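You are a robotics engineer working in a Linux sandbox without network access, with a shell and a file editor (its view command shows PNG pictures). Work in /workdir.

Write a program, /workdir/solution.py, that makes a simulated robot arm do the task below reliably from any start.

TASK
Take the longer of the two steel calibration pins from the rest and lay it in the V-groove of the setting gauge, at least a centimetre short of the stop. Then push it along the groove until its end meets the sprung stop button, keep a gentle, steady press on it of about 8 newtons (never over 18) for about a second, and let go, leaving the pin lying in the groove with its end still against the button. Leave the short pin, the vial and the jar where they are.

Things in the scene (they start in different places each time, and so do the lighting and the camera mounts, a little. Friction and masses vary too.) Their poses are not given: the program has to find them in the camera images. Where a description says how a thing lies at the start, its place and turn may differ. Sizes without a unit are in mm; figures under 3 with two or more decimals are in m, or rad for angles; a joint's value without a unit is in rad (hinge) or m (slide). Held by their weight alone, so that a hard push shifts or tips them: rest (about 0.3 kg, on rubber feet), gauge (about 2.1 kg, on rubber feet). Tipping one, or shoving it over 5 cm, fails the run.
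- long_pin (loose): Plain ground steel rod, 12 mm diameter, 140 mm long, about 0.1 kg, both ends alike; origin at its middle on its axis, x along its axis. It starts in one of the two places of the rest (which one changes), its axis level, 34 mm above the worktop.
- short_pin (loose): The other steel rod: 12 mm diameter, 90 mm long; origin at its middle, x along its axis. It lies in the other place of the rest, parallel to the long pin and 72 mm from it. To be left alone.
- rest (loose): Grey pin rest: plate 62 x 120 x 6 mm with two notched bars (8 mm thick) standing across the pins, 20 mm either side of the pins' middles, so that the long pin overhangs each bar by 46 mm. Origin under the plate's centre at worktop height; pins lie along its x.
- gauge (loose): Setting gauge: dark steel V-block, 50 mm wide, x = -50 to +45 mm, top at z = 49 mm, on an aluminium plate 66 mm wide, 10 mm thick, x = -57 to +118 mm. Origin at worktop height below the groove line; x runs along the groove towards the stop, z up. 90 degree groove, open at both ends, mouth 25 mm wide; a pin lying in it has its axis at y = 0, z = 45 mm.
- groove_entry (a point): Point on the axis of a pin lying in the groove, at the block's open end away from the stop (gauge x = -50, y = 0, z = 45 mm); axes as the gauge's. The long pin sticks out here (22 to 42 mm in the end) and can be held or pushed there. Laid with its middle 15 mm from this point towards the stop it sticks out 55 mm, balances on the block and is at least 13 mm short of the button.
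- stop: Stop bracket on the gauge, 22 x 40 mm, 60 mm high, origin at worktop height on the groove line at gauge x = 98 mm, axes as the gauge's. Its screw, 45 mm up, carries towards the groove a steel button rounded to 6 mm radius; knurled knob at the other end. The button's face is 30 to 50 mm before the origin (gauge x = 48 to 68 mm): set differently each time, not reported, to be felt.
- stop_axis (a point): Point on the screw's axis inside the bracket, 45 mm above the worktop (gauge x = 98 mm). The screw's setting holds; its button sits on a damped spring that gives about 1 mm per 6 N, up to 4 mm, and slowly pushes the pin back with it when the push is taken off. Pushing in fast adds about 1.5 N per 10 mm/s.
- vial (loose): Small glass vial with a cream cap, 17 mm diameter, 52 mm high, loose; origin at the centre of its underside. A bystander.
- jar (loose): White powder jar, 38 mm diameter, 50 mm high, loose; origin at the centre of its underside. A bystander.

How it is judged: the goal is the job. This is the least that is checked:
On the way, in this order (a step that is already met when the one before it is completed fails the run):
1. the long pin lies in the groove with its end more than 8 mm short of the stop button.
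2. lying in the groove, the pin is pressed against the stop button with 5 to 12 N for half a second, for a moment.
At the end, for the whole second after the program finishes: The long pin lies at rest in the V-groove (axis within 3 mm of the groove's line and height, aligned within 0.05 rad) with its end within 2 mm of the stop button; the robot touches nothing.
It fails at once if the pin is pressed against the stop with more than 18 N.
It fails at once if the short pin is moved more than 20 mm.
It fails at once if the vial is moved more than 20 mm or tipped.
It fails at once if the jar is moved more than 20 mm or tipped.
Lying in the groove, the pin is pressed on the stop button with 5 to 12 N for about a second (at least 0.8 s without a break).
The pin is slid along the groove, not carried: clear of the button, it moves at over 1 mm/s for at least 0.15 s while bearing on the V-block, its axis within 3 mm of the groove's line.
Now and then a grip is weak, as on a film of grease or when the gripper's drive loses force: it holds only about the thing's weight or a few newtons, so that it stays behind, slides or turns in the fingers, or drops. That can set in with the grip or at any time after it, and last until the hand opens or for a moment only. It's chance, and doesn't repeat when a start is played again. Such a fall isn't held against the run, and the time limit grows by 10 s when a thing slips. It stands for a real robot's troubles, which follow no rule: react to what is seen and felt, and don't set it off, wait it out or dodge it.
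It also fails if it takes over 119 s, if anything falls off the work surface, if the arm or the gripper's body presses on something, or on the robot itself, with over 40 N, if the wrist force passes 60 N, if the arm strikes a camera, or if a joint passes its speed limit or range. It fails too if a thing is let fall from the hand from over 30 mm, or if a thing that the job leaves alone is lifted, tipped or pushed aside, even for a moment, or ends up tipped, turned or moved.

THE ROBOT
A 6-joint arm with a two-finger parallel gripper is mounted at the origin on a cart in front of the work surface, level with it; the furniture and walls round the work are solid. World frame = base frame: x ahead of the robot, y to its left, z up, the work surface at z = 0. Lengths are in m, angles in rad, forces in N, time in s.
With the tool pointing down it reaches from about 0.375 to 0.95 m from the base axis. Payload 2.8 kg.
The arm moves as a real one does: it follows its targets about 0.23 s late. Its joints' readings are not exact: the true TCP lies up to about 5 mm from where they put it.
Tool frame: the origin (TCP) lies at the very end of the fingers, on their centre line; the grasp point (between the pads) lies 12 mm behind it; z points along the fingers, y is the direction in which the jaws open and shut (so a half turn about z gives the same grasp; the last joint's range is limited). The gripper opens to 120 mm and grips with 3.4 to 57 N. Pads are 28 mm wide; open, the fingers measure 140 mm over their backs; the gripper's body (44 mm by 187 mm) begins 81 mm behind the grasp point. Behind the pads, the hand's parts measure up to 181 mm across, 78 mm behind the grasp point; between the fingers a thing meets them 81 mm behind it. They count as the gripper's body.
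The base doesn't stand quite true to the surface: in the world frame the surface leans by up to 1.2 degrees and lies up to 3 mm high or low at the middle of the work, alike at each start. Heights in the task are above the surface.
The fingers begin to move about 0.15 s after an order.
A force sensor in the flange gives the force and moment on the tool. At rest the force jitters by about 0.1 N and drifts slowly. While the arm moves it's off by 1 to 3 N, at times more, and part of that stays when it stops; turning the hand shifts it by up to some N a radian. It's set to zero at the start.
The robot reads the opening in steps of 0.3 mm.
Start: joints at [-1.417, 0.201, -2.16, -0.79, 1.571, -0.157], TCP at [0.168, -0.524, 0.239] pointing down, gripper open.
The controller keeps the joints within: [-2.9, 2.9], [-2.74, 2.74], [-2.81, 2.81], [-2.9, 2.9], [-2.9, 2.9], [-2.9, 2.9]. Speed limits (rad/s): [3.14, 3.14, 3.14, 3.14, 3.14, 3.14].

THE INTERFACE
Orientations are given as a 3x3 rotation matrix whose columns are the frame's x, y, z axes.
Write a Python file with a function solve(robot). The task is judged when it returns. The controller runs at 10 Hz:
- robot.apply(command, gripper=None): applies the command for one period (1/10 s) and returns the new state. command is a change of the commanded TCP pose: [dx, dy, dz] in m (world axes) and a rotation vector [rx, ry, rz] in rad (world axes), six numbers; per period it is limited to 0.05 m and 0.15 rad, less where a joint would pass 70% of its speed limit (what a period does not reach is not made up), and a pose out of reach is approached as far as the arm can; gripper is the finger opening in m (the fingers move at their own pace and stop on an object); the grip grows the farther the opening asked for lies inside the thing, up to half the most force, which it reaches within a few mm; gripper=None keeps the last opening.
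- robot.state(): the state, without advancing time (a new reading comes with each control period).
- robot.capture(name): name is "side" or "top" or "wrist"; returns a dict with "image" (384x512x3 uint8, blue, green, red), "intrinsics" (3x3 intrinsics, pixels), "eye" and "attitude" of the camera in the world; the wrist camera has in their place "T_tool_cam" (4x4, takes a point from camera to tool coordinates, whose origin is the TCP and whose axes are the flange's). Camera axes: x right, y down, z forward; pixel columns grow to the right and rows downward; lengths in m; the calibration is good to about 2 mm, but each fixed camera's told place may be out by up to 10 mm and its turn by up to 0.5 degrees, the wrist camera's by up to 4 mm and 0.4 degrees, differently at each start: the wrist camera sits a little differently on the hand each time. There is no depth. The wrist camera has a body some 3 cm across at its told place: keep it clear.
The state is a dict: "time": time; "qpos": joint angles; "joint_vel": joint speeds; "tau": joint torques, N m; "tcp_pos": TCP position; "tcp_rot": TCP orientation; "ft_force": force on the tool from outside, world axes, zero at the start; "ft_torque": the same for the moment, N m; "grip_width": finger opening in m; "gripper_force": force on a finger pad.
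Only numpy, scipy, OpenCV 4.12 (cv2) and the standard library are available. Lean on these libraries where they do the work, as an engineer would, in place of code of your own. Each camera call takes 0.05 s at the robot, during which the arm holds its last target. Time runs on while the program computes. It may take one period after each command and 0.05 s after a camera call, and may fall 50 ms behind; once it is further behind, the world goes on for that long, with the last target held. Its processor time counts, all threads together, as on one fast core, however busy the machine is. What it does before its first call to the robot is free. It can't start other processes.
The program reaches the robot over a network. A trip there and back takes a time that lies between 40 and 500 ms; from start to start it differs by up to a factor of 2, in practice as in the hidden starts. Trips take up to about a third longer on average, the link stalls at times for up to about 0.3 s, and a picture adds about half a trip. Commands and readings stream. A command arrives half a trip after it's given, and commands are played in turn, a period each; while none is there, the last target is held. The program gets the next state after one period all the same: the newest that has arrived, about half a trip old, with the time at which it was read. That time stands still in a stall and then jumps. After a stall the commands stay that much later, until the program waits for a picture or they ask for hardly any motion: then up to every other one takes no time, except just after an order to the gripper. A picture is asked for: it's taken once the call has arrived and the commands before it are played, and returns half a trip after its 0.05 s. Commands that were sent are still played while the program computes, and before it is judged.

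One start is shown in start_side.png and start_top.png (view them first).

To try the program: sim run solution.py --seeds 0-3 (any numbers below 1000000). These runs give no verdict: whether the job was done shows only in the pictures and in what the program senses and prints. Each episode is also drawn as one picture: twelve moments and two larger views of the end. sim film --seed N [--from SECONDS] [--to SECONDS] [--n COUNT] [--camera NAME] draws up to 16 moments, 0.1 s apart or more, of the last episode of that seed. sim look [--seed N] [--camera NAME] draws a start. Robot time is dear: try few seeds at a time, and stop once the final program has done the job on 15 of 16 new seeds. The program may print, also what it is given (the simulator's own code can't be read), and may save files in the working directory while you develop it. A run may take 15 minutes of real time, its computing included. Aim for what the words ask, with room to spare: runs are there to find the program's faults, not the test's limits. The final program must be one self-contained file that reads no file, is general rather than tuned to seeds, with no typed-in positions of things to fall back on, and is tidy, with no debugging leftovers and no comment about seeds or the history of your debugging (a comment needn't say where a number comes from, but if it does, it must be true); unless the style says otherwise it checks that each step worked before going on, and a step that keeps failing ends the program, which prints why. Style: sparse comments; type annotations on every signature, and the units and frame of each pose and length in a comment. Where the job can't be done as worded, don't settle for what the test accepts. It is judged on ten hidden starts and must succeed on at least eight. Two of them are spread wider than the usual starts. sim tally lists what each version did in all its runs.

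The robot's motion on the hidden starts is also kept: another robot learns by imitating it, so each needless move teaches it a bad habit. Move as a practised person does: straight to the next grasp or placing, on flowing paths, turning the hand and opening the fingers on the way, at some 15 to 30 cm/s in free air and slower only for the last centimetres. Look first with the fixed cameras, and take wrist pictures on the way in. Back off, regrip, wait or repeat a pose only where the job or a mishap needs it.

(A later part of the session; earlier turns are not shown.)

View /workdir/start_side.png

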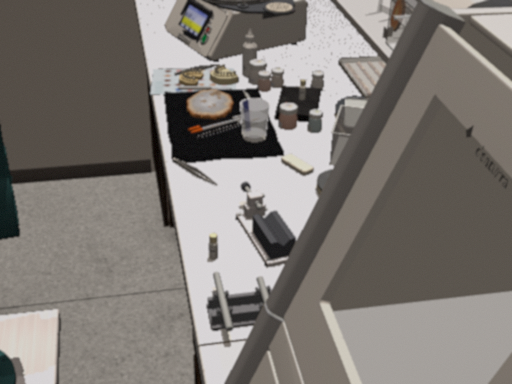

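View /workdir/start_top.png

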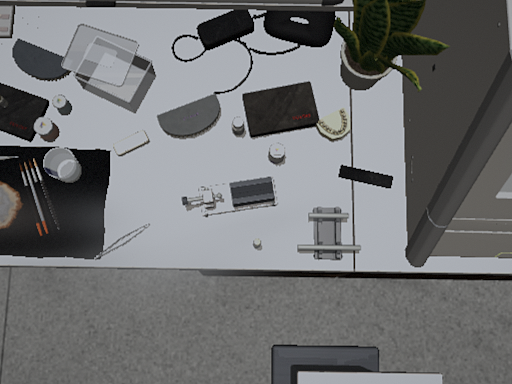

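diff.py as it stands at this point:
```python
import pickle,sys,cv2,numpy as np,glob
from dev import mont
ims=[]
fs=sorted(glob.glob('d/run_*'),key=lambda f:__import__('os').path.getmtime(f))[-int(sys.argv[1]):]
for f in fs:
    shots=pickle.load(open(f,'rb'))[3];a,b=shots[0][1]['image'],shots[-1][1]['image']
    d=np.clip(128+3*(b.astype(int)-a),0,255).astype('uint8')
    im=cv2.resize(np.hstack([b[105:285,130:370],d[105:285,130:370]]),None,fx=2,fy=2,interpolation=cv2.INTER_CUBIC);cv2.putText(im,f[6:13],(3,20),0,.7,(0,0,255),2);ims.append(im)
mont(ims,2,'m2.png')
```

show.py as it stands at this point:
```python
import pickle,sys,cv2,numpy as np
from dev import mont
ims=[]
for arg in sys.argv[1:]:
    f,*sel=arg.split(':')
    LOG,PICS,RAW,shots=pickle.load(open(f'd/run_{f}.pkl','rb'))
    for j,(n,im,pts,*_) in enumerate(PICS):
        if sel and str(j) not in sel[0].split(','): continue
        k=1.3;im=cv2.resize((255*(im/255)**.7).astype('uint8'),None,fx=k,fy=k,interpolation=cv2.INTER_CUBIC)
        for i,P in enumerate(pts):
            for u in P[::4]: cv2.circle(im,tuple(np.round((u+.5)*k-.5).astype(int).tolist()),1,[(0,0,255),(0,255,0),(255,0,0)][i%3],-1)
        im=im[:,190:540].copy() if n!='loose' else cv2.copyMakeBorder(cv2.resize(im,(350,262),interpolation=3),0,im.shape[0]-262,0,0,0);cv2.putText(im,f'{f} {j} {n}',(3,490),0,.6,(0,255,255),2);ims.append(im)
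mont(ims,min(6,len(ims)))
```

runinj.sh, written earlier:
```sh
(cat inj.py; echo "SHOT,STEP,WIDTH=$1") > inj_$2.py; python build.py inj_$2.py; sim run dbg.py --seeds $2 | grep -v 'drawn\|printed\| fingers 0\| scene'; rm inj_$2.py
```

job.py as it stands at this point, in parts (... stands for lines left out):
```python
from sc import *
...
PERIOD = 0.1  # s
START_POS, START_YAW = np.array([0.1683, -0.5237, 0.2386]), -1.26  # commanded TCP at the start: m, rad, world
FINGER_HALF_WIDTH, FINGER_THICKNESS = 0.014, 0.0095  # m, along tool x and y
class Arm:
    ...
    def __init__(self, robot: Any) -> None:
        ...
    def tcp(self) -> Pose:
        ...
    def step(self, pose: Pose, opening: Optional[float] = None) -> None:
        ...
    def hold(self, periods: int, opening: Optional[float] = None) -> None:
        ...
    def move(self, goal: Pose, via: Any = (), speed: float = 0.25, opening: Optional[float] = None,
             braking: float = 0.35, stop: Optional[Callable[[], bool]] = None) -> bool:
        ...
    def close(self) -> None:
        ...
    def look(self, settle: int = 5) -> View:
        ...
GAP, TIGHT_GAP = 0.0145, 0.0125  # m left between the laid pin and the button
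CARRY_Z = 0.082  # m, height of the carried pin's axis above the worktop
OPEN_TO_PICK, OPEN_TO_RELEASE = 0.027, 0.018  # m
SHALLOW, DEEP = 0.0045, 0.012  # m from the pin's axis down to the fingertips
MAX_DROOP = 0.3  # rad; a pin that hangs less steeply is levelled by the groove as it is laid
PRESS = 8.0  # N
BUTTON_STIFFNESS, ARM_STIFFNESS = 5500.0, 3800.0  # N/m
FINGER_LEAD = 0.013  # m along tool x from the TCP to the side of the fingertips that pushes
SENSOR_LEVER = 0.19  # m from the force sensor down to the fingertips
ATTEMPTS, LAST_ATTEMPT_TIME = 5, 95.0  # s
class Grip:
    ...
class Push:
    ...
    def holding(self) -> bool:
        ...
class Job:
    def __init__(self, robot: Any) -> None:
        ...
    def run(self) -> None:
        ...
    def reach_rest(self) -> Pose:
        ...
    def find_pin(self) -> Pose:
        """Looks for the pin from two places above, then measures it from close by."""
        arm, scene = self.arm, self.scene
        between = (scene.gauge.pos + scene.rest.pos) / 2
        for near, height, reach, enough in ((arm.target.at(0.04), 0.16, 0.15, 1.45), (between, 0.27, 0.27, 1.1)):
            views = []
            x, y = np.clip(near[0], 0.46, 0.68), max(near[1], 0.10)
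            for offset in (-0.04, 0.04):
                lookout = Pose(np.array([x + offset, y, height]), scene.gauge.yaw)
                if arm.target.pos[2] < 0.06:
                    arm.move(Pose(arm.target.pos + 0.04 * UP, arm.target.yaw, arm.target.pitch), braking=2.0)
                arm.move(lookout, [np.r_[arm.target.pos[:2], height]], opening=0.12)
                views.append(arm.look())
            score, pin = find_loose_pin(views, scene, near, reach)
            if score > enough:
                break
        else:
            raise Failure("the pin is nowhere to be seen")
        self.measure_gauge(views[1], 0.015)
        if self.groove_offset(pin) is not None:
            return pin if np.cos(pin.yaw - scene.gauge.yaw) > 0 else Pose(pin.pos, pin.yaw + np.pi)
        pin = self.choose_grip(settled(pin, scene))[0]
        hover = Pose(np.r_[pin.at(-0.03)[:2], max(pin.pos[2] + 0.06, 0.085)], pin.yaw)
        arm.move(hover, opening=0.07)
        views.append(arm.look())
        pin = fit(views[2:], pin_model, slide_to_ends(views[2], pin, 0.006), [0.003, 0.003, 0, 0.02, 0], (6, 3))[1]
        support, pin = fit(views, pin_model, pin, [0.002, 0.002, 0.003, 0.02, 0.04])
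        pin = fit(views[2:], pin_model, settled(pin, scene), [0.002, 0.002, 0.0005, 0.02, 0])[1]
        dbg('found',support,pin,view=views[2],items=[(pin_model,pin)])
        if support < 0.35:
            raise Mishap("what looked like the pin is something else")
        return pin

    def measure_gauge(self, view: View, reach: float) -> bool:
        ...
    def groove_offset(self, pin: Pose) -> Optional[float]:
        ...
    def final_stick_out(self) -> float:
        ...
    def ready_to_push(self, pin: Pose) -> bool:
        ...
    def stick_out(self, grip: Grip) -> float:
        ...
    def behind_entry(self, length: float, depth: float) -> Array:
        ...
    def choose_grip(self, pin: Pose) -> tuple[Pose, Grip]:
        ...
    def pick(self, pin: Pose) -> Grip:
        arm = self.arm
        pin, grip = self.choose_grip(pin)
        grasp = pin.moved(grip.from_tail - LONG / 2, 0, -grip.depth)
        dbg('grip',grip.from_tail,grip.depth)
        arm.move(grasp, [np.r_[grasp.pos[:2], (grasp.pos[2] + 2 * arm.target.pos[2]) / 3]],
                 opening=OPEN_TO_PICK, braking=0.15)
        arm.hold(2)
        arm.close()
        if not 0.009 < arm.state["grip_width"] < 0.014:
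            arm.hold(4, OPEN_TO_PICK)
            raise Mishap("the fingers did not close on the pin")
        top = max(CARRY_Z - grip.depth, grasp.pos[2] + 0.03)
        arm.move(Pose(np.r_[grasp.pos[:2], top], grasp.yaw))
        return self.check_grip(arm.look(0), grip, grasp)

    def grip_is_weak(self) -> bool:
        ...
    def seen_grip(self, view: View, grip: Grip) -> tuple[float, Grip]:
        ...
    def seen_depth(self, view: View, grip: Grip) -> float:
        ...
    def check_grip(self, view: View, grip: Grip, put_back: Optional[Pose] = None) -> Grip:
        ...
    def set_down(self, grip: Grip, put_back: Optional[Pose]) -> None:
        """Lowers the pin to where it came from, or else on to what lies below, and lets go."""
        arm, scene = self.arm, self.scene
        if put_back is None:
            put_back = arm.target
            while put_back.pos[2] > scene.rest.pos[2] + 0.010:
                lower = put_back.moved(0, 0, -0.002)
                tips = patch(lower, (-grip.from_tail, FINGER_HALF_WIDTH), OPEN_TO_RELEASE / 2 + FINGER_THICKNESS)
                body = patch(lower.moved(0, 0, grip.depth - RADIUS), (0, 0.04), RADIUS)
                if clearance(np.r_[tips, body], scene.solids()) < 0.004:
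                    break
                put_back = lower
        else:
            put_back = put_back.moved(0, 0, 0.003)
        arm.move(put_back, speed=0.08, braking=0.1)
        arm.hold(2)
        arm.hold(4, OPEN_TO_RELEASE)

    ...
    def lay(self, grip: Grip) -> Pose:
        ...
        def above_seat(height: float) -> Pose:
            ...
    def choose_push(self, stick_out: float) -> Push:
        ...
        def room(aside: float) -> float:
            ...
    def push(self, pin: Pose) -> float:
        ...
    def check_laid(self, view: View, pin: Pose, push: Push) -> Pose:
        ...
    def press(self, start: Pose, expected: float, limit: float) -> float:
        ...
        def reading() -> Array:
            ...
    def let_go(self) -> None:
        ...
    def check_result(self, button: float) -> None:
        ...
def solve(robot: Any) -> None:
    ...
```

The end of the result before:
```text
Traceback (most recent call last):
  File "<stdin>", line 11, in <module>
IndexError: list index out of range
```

```bash
cd /workdir && python - <<'E'
import pickle,glob,numpy as np
for f in sorted(glob.glob('d/run_*')):
    L,P,R,S=pickle.load(open(f,'rb'))
    i=[k for k,l in enumerate(L) if l[2]['gripper_force']>1]
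    if not i: continue
    j=i[0];e=next((k for k in range(j,len(L)) if L[k][1] and L[k][1]>.015),len(L))
    print(f[6:13],' '.join(f"{L[k][2]['gripper_force']:.0f}" for k in range(j,e)),'|',[r.split('<')[-1].split('>')[0][:30] for r in R if r.startswith('held')][:2])
E
```

```text
5493537 28 28 28 28 28 28 28 28 28 28 28 28 28 28 28 28 28 28 28 28 28 28 28 28 28 28 28 28 28 28 28 28 28 28 28 28 28 | ['held 0.8497 [-4.  -0.  -1.5] [', 'held 0.865 [-3.9 -0.3 -4.6] [0']
5495323 28 28 28 28 28 28 28 28 28 28 28 28 28 28 28 28 28 28 28 28 28 28 28 28 28 28 28 28 28 28 28 28 28 28 28 28 28 28 28 28 28 | ['held 0.7825 [-0.1  0.5  0.3] [', 'held 0.9642 [ 0.   0.1 -3.7] [']
5585785 28 28 28 28 28 28 28 28 28 28 28 28 28 28 28 28 28 28 28 28 28 28 28 28 28 28 28 28 28 28 28 28 28 28 28 28 28 28 28 | ['held 0.8208 [-0.3 -0.4  0. ] [', 'held 0.557 [-0.4  0.2 -0. ] [ ']
5586128 13 28 16 3 2 2 2 28 28 28 28 28 28 28 28 28 28 28 28 28 28 28 28 28 28 28 28 28 28 28 28 28 28 28 28 28 28 28 28 | ['held 0.6271 [-0.2  0.4  0. ] [', 'held 0.6093 [0.  0.2 0. ] [-0.']
5586568 29 28 28 28 28 28 28 28 28 28 28 28 28 28 28 28 28 28 28 28 28 28 28 28 28 28 28 28 28 28 28 28 28 28 28 28 28 28 28 | ['held 0.7314 [0. 0. 0.] [0.2 0.', 'held 0.5738 [-0.  -0.1 -0. ] [']
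5592078 28 28 20 20 20 20 20 20 28 28 28 28 28 28 28 28 28 28 28 28 28 28 28 28 28 28 28 28 28 28 28 28 28 28 28 28 29 29 28 | ['held 0.6455 [-0.1  0.3 -0. ] [', 'held 0.6388 [-0.1  0.  -0. ] [']
5610742 28 28 28 28 28 28 28 28 28 28 28 28 28 28 28 28 28 28 28 28 28 28 28 28 28 28 28 28 28 28 28 28 28 28 28 28 28 28 28 | ['held 0.8149 [0.6 0.  0. ] [0.2', 'held 0.5687 [ 0.5  0.3 -0. ] [']
5610943 13 28 12 3 3 3 3 28 28 28 28 28 28 28 28 28 28 28 28 28 28 28 28 28 28 28 28 28 28 28 28 28 28 28 28 28 28 28 28 | ['held 0.7492 [-0.   0.5 -0. ] [', 'held 0.5342 [ 0.   0.2 -0. ] [']
5612676 28 28 15 15 15 15 15 15 28 28 28 28 28 28 28 28 28 28 28 28 28 28 28 28 28 28 28 28 28 28 28 28 28 29 29 29 28 | ['held 0.6181 [-0.2  0.2 -0. ] [', 'held 0.6569 [ 0.2  0.3 -0. ] [']
5619265 28 28 28 28 28 28 28 28 28 28 28 28 28 28 28 28 28 28 28 28 28 28 28 28 28 28 28 28 28 28 28 28 28 28 28 28 28 28 | ['held 0.9544 [-0.4 -0.3  0. ] [', 'held 0.8562 [-0.4 -0.2 -0. ] [']
6206751 28 28 4 4 4 4 4 4 28 28 28 28 28 28 28 28 28 28 28 28 28 28 28 28 28 28 28 28 28 28 28 28 28 28 28 28 28 | ['[ 0.  -0.3  5.9] 0.3 1.5', '[ 0.  -0.3  7.7] -0.0 -2.1']
6210342 28 28 28 28 28 28 28 28 28 28 28 28 28 28 28 28 28 28 28 28 28 28 28 28 28 28 28 28 28 28 28 28 28 28 28 28 28 28 | ['[-0.   0.1 11.2] 0.1 0.3', '[-0.  -0.4  9. ] -0.7 -7.9']
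6230000 28 29 28 29 29 28 28 29 29 29 28 28 28 29 28 29 28 28 28 28 28 28 29 28 29 28 28 28 29 28 29 28 28 29 28 28 29 29 | ['[-0.   0.  12.1] 0.1 0.9', '[ 0.  -0.  11.1] -0.2 -3.4']
6243941 28 28 28 28 28 28 28 28 28 28 28 29 29 28 28 28 28 28 28 28 28 28 28 28 28 29 28 28 28 29 28 28 28 29 28 28 28 | ['[-0.   0.1 12. ] -0.1 0.5', '[-0.  -0.  11.2] -0.3 -2.7']
6457980 28 28 28 28 28 28 28 28 28 28 28 28 29 28 28 29 28 28 28 28 28 28 29 28 28 28 28 28 28 28 28 28 28 28 28 28 29 28 29 | ['[ 0.  -0.1 11. ] 0.0 1.3', '[ 0.  -0.2 10.2] -0.3 -1.8']
6459286 28 28 28 28 28 28 28 28 28 28 28 28 28 28 28 28 28 28 28 28 28 28 28 28 28 28 28 28 28 28 28 28 28 28 28 28 28 | ['[-0.   0.  11.9] -0.1 -0.4', '[-0.  -0.1 11.3] -0.2 -1.9']
6459485 29 29 29 29 29 29 29 29 28 28 28 28 28 28 28 28 28 28 28 28 28 28 28 28 28 28 28 28 28 28 28 28 28 28 28 28 28 | ['[-0.   0.  12.5] 0.0 0.5', '[-0.  -0.  11.8] -0.3 -2.8']
6460363 29 28 28 28 28 28 28 28 28 28 28 28 28 28 28 28 28 28 28 28 28 28 28 28 28 28 28 28 28 28 28 28 28 28 28 28 28 28 | ['[-0.   0.1 11.1] 0.1 0.3', '[-0.  -0.4  9.1] -0.7 -7.9']
6509555 28 28 28 28 28 28 28 28 28 28 28 28 28 28 28 28 28 28 28 28 28 28 28 28 28 28 28 28 28 28 28 28 28 28 28 28 28 | ['[ 0.  -0.1  4.6] -0.1 0.7', '[ 0.  -0.2  3.4] -0.3 -2.2']
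6512770 28 28 28 28 28 28 28 28 28 29 28 28 28 28 28 28 28 28 28 28 28 28 28 28 28 28 29 28 29 28 28 29 28 29 28 28 28 28 28 | ['[ 0.  -0.  10.4] -0.1 -4.3', '[-0.  -0.2 10.5] -0.3 -3.9']
6513455 28 28 28 29 28 28 29 29 28 28 29 29 28 28 28 29 28 28 28 28 28 29 29 29 29 28 29 29 28 29 29 28 28 29 29 28 29 29 28 28 | ['[ 0.  0. 12.] -0.0 0.7', '[-0.  -0.2 10.7] -0.4 -4.1']
6515425 28 28 28 28 28 28 28 28 28 28 28 28 28 28 28 28 28 28 28 28 28 28 28 28 28 28 28 28 28 28 28 28 28 28 28 28 28 28 | ['[ 0.  -0.2 12.4] 0.3 0.7', '[ 0.  -0.5  7.2] 0.0 -0.8']
6542244 28 28 15 15 15 15 15 15 28 28 28 28 28 28 28 28 28 28 28 28 28 28 28 28 28 28 28 28 28 28 28 28 28 28 28 28 28 28 | ['[-0. -0.  4.] -0.2 -3.5', '[-0.  -0.1  2.9] -0.7 -9.8']
6542563 28 28 28 28 28 28 28 28 28 28 28 28 28 28 28 28 28 28 28 28 28 28 28 28 28 28 28 28 28 28 28 28 28 28 28 28 28 28 28 28 | ['[-0.  -0.1 10.3] 0.1 0.2', '[ 0.  -0.2 10.5] 0.2 0.2']
6545117 28 28 28 28 28 28 28 28 28 28 29 28 28 28 28 28 28 28 28 28 28 28 28 28 28 28 28 28 28 28 28 28 28 28 28 28 28 28 28 | ['[ 0.  -0.2  6.7] 0.3 3.0', '[ 0.  -0.4  6.2] -0.0 -0.9']
6546558 28 28 29 28 29 29 28 28 28 28 28 28 28 28 28 28 28 28 28 28 28 28 28 28 28 28 28 28 28 28 28 28 28 28 28 28 28 | ['[-0.   0.   6.5] 0.3 -1.0', '[-0.  -0.4  6. ] 0.0 -7.0']
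6685270 28 28 28 28 28 28 13 2 1 1 1 1 1 1 2 1 3 4 4 3 2 | ['[-0.  -0.   8.9] 0.1 -26.8', '[-0.  -0.1  8.9] -0.1 0.1']
6728814 28 28 28 28 28 28 28 28 28 28 28 28 28 28 28 28 2 1 3 1 1 1 1 1 1 1 1 1 1 1 1 1 1 1 1 | ['[ 0.   0.2 10.3] 0.0 1.5', '[0.  0.2 9.9] -0.0 -48.1']
6755915 29 29 28 29 28 29 28 29 28 29 29 28 29 29 28 29 28 28 0 0 0 0 0 | ['[-0.   0.2 13. ] 0.0 -0.1']
7157267 29 29 28 28 28 28 28 29 28 29 29 29 28 28 29 28 28 29 0 0 0 0 0 | ['[-0.   0.2 13. ] 0.0 -0.2', '[-0.1 -0.   2.9] -0.1 -2.2']
7207695 29 28 28 28 28 28 28 28 28 28 28 28 28 28 28 29 2 1 2 1 1 1 1 1 1 1 1 1 1 1 1 1 1 1 1 1 1 | ['[ 0.   0.1 10.5] -0.1 -5.7', '[ 0.  -0.   3.4] 0.4 -58.3']
```

```bash
cd /workdir && python - <<'E'
s=open('job.py').read()
s=s.replace('''        pin = self.choose_grip(settled(pin, scene))[0]
        hover = Pose(np.r_[pin.at(-0.03)[:2], max(pin.pos[2] + 0.06, 0.085)], pin.yaw)
        arm.move(hover, opening=0.07)
''','''        pin, grip = self.choose_grip(settled(pin, scene))
        hover = Pose(np.r_[pin.at(grip.from_tail - LONG / 2)[:2], max(pin.pos[2] + 0.06, 0.085)], pin.yaw)
        arm.move(hover, opening=0.045)
''')
s=s.replace('''        arm.move(grasp, [np.r_[grasp.pos[:2], (grasp.pos[2] + 2 * arm.target.pos[2]) / 3]],
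                 opening=OPEN_TO_PICK, braking=0.15)
''','''        above = np.r_[grasp.pos[:2], arm.target.pos[2]]
        via = [above] * 4 if np.linalg.norm(above - arm.target.pos) > 0.02 else [(grasp.pos + 2 * above) / 3]
        arm.move(grasp, via, opening=OPEN_TO_PICK, braking=0.15)
''')
s=s.replace('''            put_back = arm.target
            while''','''            def room(hand: Pose) -> float:
                lying = patch(hand, (-grip.from_tail, LONG - grip.from_tail), 0.02) * [1, 1, 0]
                return min(clearance(lying, scene.low_solids() + scene.tall_solids()), 0.01)

            # A hanging pin reaches forward as it is lowered, unless the hand backs off.
            put_back = max((arm.target.moved(-back) for back in (0.0, 0.02, 0.04, 0.06)), key=room)
            while''')
s=s.replace("arm.move(put_back, speed=0.08, braking=0.1)","arm.move(put_back, [np.r_[put_back.pos[:2], arm.target.pos[2]]], speed=0.08, braking=0.1)")
open('job.py','w').write(s)
E
bash runinj.sh 1,6,0.014,3 25 | grep -v "tail\|gauge"; bash runinj.sh 1,4,0.0119,999 26| grep -v "tail\|gauge";  bash runinj.sh 2,1,0.014,3 27| grep -v "tail\|gauge"; python diff.py 3
```

View /workdir/m2.png

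```text
seed 25: ran (41.87 s, 4.46 s of it while the program computed)
  peaks (forces smoothed over 0.04 s; joint_speed as a share of its limit): {'wrist_N': 9.14, 'joint_speed': 0.27}
    [5.3/43] pin 0.9363 <[486.8 216.5  33. ] 70.2 0.0> -1 [12.3  0.4 -1.1]
    [5.3/43] grip 0.023 0.012
    [8.7/69] held 0.9715 <[-0.   0.2 13.1] 0.0 -0.2> 0.61 28.5
    INJECT 75
    Mishap: the pin slipped out of the fingers.
    [15.0/115] loose 2.121 <[426.9 209.2   7. ] 81.6 0.9> [0.27, 0.37] 1.589 <[418.1 211.6   1.9] 81.4 -0.4> [0.15, 0.1] 1.587 <[418.2 211.8   2.4] 81.3 0.2> [0.14, 0.09]
    [20.6/133] found 0.8156 <[427.6 210.    8.1] 81.7 0.0>
    [20.6/133] grip 0.008 0.0045
    [24.1/162] held 0.9577 <[-0.   0.1  3.8] 0.1 -1.2> 0.6886 28.5
    [26.2/177] held 1 <[-0.   0.1  4.1] -0.3 -5.6> 0.5899 28.5
    [29.5/204] laid Push(depth=0.002, overlap=-0.004, aside=0.0, over_top=False) 0.9837 [-0.8 -0.2  0. ] 0.05725 0.00034
    [33.4/237] touch 1.03 1.663 1.641 2.026
    [34.9/252] pressed 8.488 8.887 2.682 15
    [36.7/270] final 0.9809 felt 0.04914 ball 0.04834 guess 0.048 [-0.1 -0.2 -0. ]
    Done: the pin lies in the groove against the button.
    d/run_7659459.pkl
1 run
seed 26: ran (82.75 s, 15.75 s of it while the program computed)
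  peaks (forces smoothed over 0.04 s; joint_speed as a share of its limit): {'wrist_N': 49.79, 'joint_speed': 0.7}
    [5.7/46] pin 0.8464 <[500.6 165.4  31.6] 108.7 0.0> -1 [17.8 -9.1 -2.7]
    [5.7/46] grip 0.023 0.012
    [9.5/75] held 0.8211 <[ 0.  -0.  12.1] -0.1 0.8> 0.5242 28.49
    INJECT 79
    [11.4/87] held 0.7674 <[0.  0.8 5.9] 0.1 -73.1> 0.5034 24.28
    Mishap: the pin turned in a weak grip and was set down.
    [17.5/135] loose 1.378 <[487.8 232.4  19.2] 97.0 0.3> [0.32, 0.25] 1.301 <[479.7 258.1  43.5] 96.7 -2.5> [0.31, 0.13] 1.273 <[487.2 219.7  12.8] 93.7 6.0> [0.19, 0.29]
    [25.1/166] loose 1.52 <[487.1 236.4  20.4] 94.4 -8.7> [0.32, 0.37] 1.259 <[487.2 254.9  33.7] 90.5 25.8> [0.03, 0.37] 1.004 <[477.8 258.   35.4] 90.6 25.9> [0.24, 0.1]
    [37.7/206] found 0.664 <[486.2 236.1  24.4] -85.6 10.7>
    [37.7/206] grip 0.032 0.0045
    [41.2/234] held 0.6774 <[-0.  -0.1  2.9] -0.3 0.1> 0.4117 28.49
    [45.8/273] held 0.7865 <[-0.  -0.2  2.4] -0.3 -1.7> 0.449 28.49
    [49.6/303] laid Push(depth=0.004, overlap=-0.004, aside=0.0, over_top=False) 0.3961 [ 1.1 -0.4 -0. ] 0.04791 0.00034
    Mishap: the pin does not lie in the groove.
    [54.9/342] loose 2.024 <[480.1 260.9  25.1] 96.7 16.6> [0.3, 0.29] 1.186 <[482.7 251.7  13.9] 93.8 1.6> [0.31, 0.22] 1.165 <[484.2 260.8   6.9] 92.1 -3.2> [0.27, 0.12]
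    [60.2/357] found 0.9491 <[480.7 260.2  24.1] 96.7 17.4>
    [60.2/357] grip 0.023 0.0045
    [63.9/387] held 0.9516 <[ 0.  -0.3  2.3] -0.2 -0.7> 0.574 28.5
    [66.1/402] held 0.9524 <[-0.  -0.3  1.8] -0.4 -3.6> 0.5538 28.5
    [69.7/430] laid Push(depth=0.004, overlap=-0.004, aside=0.0, over_top=False) 0.7222 [ 1.7 -0.8 -0.1] 0.03911 0.00034
    [73.8/465] touch 1.364 1.503 1.457 2.064
    [75.5/482] pressed 7.874 8.206 2.956 17
    [77.3/500] final 0.6641 felt 0.06519 ball 0.06439 guess 0.06366 [-0.7 -0.2 -0. ]
    Done: the pin lies in the groove against the button.
    d/run_7762111.pkl
1 run
seed 27: ran (39.76 s, 3.77 s of it while the program computed)
  peaks (forces smoothed over 0.04 s; joint_speed as a share of its limit): {'wrist_N': 26.53, 'joint_speed': 0.27}
    [5.5/44] pin 0.7922 <[632.3 153.4  31.2] 72.3 0.0> 1 [-0.1  2.3 -3.2]
    [5.5/44] grip 0.023 0.012
    [9.1/71] held 0.7279 <[ 0.  -0.   9.9] 0.1 1.0> 0.5243 28.5
    [11.7/90] held 0.9502 <[-0.  -0.  11.2] -0.1 -2.3> 0.6427 28.5
    INJECT 91
    [15.3/119] laid Push(depth=0.004, overlap=-0.004, aside=0.0, over_top=False) 0.81 [-0.8 -0.4 -0. ] 0.04076 0.01122
    Mishap: the pin's end is not where it was left.
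    [20.7/159] loose 2.29 <[520.9 274.3  44.7] 83.5 0.3> [0.37, 0.39] 1.771 <[522.5 288.6  44.7] 83.5 0.6> [0.35, 0.37] 1.525 <[518.6 254.6  44.4] 83.5 0.5> [0.34, 0.36]
    [25.9/178] laid Push(depth=0.004, overlap=-0.004, aside=0.0, over_top=False) 0.7953 [-0.5  1.  -0. ] 0.06088 0.00034
    [31.2/224] touch 1.197 1.527 1.591 2.072
    [32.6/238] pressed 8.417 8.422 2.667 14
    [34.4/256] final 0.8953 felt 0.06733 ball 0.06693 guess 0.06619 [-0.7 -0.2 -0. ]
    Done: the pin lies in the groove against the button.
    d/run_7809133.pkl
1 run
```

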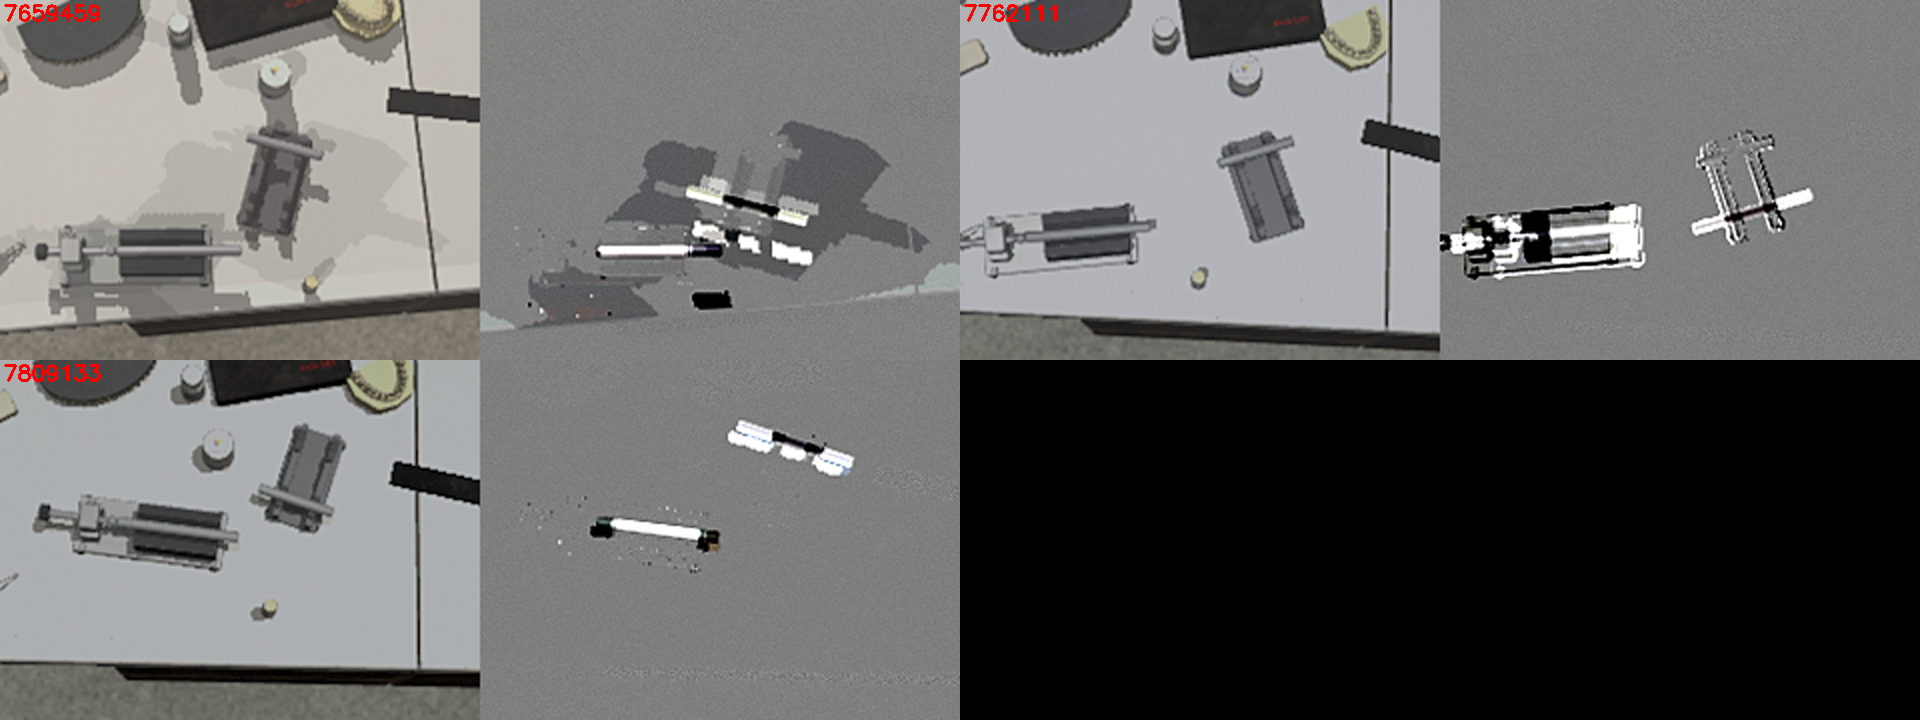

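```bash
cd /workdir && python - <<'E'
import pickle,numpy as np
np.set_printoptions(precision=1,suppress=True,linewidth=200)
for f,a,b in (('7762111',77,112),('7809133',88,125)):
  L,P,R,S=pickle.load(open(f'd/run_{f}.pkl','rb'))
  for i,(c,g,s) in enumerate(L):
    if a<i<b or np.linalg.norm(s['ft_force'])>14: print(i,round(s['time'],1),c[:3]*1e3,s['tcp_pos']*1e3,s['ft_force'],round(s['grip_width']*1e3,1),round(s['gripper_force']),g)
  print([r for r in R if r.startswith('gauge')])
E
python show.py 7762111
```

View /workdir/m.png

```text
78 10.6 [-5.3 18.6  2.9] [515.6 120.9  69.7] [-0.6  0.3 -1.6] 11.2 28 None
79 10.7 [-5.9 22.6  2.8] [515.6 120.9  69.8] [-0.5  0.5 -1.7] 11.2 28 0.0119
80 10.8 [-5.4 22.7  1.8] [515.4 120.9  70. ] [-0.4  0.3 -1.9] 11.2 28 0.0119
81 10.9 [-4.3 20.3  0.4] [514.5 123.3  70.8] [-0.1 -1.4 -2.2] 11.2 28 0.0119
82 11.0 [-3.4 17.2 -1.1] [511.9 132.1  72.3] [-1.5 -0.6 -1.8] 11.2 28 0.0119
83 11.1 [-2.5 13.9 -2.8] [508.1 145.8  74.4] [ 0.  -0.5 -2.8] 11.2 28 0.0119
84 11.2 [-1.7 10.1 -4.7] [503.8 159.9  76.3] [ 1.7  0.2 -2.5] 11.9 7 0.0119
85 11.3 [0. 0. 0.] [495.7 181.   77.7] [-0.9  0.5 -1.4] 11.9 1 0.0119
86 11.4 [0. 0. 0.] [489.2 201.1  78.5] [-1.5 -0.3 -1.7] 11.9 1 0.0119
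87 12.2 [ 0.   0.  -2.7] [486.7 261.1  82.5] [  1.1 -21.9  27.8] 12.6 25 0.0119
88 12.3 [ 0.  0. -6.] [486.8 261.2  82.5] [  1.2 -22.2  28. ] 12.6 25 0.0119
89 12.4 [ 0.   0.  -5.2] [486.8 261.2  82.5] [  1.3 -22.5  27.9] 12.6 26 0.0119
90 12.5 [-0.   0.  -4.2] [486.8 261.2  82.5] [  1.3 -22.2  28. ] 12.6 26 0.0119
91 12.6 [ 0.   0.  -3.3] [486.9 261.2  82.5] [  1.3 -22.8  28.9] 12.6 26 0.0119
92 12.7 [ 0.   0.  -2.4] [487.3 260.4  81.7] [  1.4 -24.7  32.3] 12.6 27 0.0119
93 12.8 [ 0.   0.  -1.5] [488.9 259.4  80.1] [  2.4 -27.1  36.7] 12.6 29 0.0119
94 12.9 [ 0.   0.  -0.6] [491.3 257.8  77.4] [  4.2 -31.7  38.8] 12.9 29 0.0119
95 13.0 [0. 0. 0.] [480.6 269.6  66.3] [ 2.4 -2.7  0.6] 12.2 1 0.0119
96 13.1 [0. 0. 0.] [478.5 269.7  59.7] [ 3.2 -1.9  1.2] 11.9 0 0.0119
97 13.2 [0. 0. 0.] [476.2 270.3  54. ] [-0.3  0.6 -0.8] 11.9 0 0.018
98 13.3 [0. 0. 0.] [477.  271.   51.4] [-0.7  1.2 -0. ] 11.9 0 0.018
99 13.4 [0. 0. 0.] [477.9 271.2  49.6] [-0.8  0.5  0.3] 11.9 0 0.018
100 13.5 [0. 0. 0.] [478.4 271.3  48.4] [-0.3  0.4  0.4] 11.9 0 0.018
101 13.6 [ 0.  -0.   2.3] [478.7 271.4  48.1] [0.  0.7 0.6] 11.9 0 None
102 13.7 [0.  0.  6.3] [478.8 271.5  47.9] [-0.4  0.3 -0. ] 14.6 0 None
103 13.8 [ 0.   0.  10.2] [479.  271.4  47.8] [-0.6  0.4 -0.6] 17.7 0 None
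104 13.9 [ 0.   0.  14.1] [479.1 271.3  47.8] [-0.5  0.3 -0.6] 18.0 0 None
105 14.0 [0.  0.  7.2] [479.1 271.4  47.8] [-0.3  0.4 -0.8] 18.0 0 None
106 14.1 [-0.   0.   3.4] [479.2 271.2  47.8] [-0.5  0.3 -0.1] 18.0 0 0.12
107 14.2 [-0.4  0.3  9. ] [479.  271.3  48.7] [-0.2  0.9 -1. ] 18.0 0 0.12
108 14.3 [-1.6  1.4 14.5] [479.7 271.8  54.7] [ 0.2  1.4 -1.5] 18.0 0 0.12
109 14.4 [-5.1  4.3 18.5] [480.9 272.3  64.2] [-0.3 -0.  -0.6] 18.0 0 0.12
110 14.5 [-8.8  7.4 14.3] [482.6 272.9  77. ] [-1.   0.2  0.9] 18.0 0 0.12
111 14.6 [-9.9  8.4  7.7] [481.4 272.5  84.4] [-1.4  0.2 -0.2] 21.4 0 0.12
['gauge 0.5756 <[467.3 364.2  -0.7] 97.2 0.0> [18.6 -2.3 -0.7] 0.3135', 'gauge 0.6756 <[465.9 372.4   0.4] 97.6 0.0> [26.9 -2.1  0.4] 0.4867', 'gauge 0.8904 <[465.8 378.2   1.6] 97.6 0.0> [ 5.7 -0.7  1.1] 0.5149', 'gauge 0.9082 <[465.  378.4   1.3] 97.4 0.0> [ 0.3  0.8 -0.3] 0.5869', 'gauge 0.7969 <[465.2 379.1   2.9] 97.5 0.0> [ 0.6 -0.3  1.7] 0.5015']
89 11.7 [0. 0. 0.] [524.  246.7  67.2] [-5.2  2.4 -1.1] 11.2 28 None
90 12.5 [-0.6 -0.  -2.7] [519.8 248.2  60.9] [-4.3  2.2 -0.9] 11.2 29 None
91 12.6 [-1.  -0.  -5.1] [519.8 248.2  60.9] [-4.2  2.1 -1.1] 11.2 28 0.014
92 12.7 [-0.7 -0.  -4.5] [519.8 248.2  60.9] [-4.6  2.1 -0.9] 11.2 29 0.014
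93 12.8 [-0.4 -0.  -3.9] [519.8 248.2  60.9] [-4.2  2.3 -1.1] 11.2 29 0.014
94 12.9 [-0.3 -0.  -3.4] [519.8 248.2  60.8] [-4.5  2.3 -0.7] 11.2 29 0.0
95 13.0 [-0.2 -0.  -2.8] [519.9 248.3  60.1] [-4.4  2.1 -0.4] 11.2 28 0.0
96 13.1 [-0.1 -0.  -2.2] [519.5 248.3  57.8] [-3.8  2.1  0.7] 12.9 0 0.0
97 13.2 [-0.  -0.  -1.6] [518.6 248.2  53.3] [-3.4  3.6  0.3] 13.9 0 0.0
98 13.3 [-0. -0. -1.] [517.8 248.1  49.1] [-4.   2.8 -0.1] 13.9 0 0.0
99 13.4 [-0.  -0.  -0.4] [517.3 248.2  45.6] [-8.7  1.3 10.8] 9.9 29 0.0
100 13.5 [0. 0. 0.] [517.8 248.2  44.3] [-16.8  -3.5  23.4] 9.9 30 0.0
101 13.6 [0. 0. 0.] [518.1 247.9  42.4] [-15.   -3.2  22.8] 9.5 30 0.0
102 13.7 [0. 0. 0.] [518.1 247.7  40.1] [-14.7  -4.2  23.7] 10.5 30 0.018
103 13.8 [0. 0. 0.] [518.2 247.7  38.6] [-13.1  -4.3  22.6] 10.5 30 0.018
104 13.9 [0. 0. 0.] [518.1 247.6  37.5] [-11.7  -3.6  20.6] 10.5 30 0.018
105 14.0 [-0.3 -2.5  0.8] [517.8 247.4  36.3] [-9.1 -3.2 17.1] 10.5 29 0.018
106 14.1 [-0.8 -6.8  2.1] [517.6 247.2  35.6] [-7.9 -2.9 15.9] 10.5 29 0.018
107 14.2 [ -1.2 -10.4   3. ] [516.8 248.   34.6] [-2.2  4.1 -1. ] 13.6 0 0.018
108 14.3 [-1.  -9.   2.1] [515.7 247.7  33. ] [-2.7  3.2  0.7] 17.3 0 0.018
109 14.4 [-0.7 -6.6  0.9] [515.1 247.8  32.5] [-3.6  2.8 -0.1] 18.0 0 0.018
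110 14.5 [-0.4 -3.9 -0.7] [515.6 247.9  33.1] [-3.5  3.2  0.3] 18.0 0 0.018
111 14.6 [-0.1 -0.6 -1.2] [515.4 247.3  32.9] [-2.9  3.9  0.6] 18.0 0 0.018
112 14.7 [0. 0. 0.] [513.  240.3  32.8] [-3.6  3.   0.8] 18.0 0 None
113 14.8 [0. 0. 0.] [512.6 231.6  35.9] [-4.3  3.1 -0.1] 18.0 0 None
114 14.9 [0. 0. 0.] [513.  223.9  38.9] [-4.5  2.2 -1.4] 18.0 0 None
115 15.0 [0. 0. 0.] [512.7 216.9  40.6] [-3.7  2.7  1.1] 18.0 0 0.0
116 15.1 [0. 0. 0.] [512.4 212.2  40.8] [-5.1  2.4  0.6] 18.0 0 None
117 15.2 [0. 0. 0.] [512.2 210.1  40.6] [-4.5  2.9  0.2] 18.0 0 None
118 15.3 [0. 0. 0.] [512.2 209.3  40.6] [-4.2  2.8  0. ] 18.0 0 None
119 16.1 [0. 0. 0.] [512.3 208.5  40.7] [-4.   3.  -0.3] 11.2 28 0.0
120 16.2 [-0.1 -0.7  0. ] [512.3 208.5  40.7] [-3.8  3.2 -0.7] 11.2 28 0.018
121 16.3 [-0.1 -0.6  0. ] [512.  208.3  40.6] [-3.6  3.2 -0.1] 11.2 29 0.018
122 16.4 [-0.  -0.4  0. ] [512.  208.3  40.6] [-3.9  3.2  0.1] 11.2 29 0.018
123 16.5 [-0.  -0.2  0. ] [512.  208.3  40.6] [-3.8  2.9  0.4] 11.2 29 0.018
124 16.6 [-0.  -0.1  0. ] [512.  208.3  40.6] [-4.1  3.   0.1] 11.2 29 0.018
['gauge 0.8872 <[524.1 314.6  -0.5] 83.6 0.0> [-0.5  0.8 -0.5] 0.6129', 'gauge 0.8894 <[525.4 314.5   0.1] 83.6 0.0> [ 0.  -1.4  0.6] 0.6433', 'gauge 0.9087 <[525.3 315.5   1.3] 83.5 0.0> [1.  0.3 1.2] 0.5792']
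```

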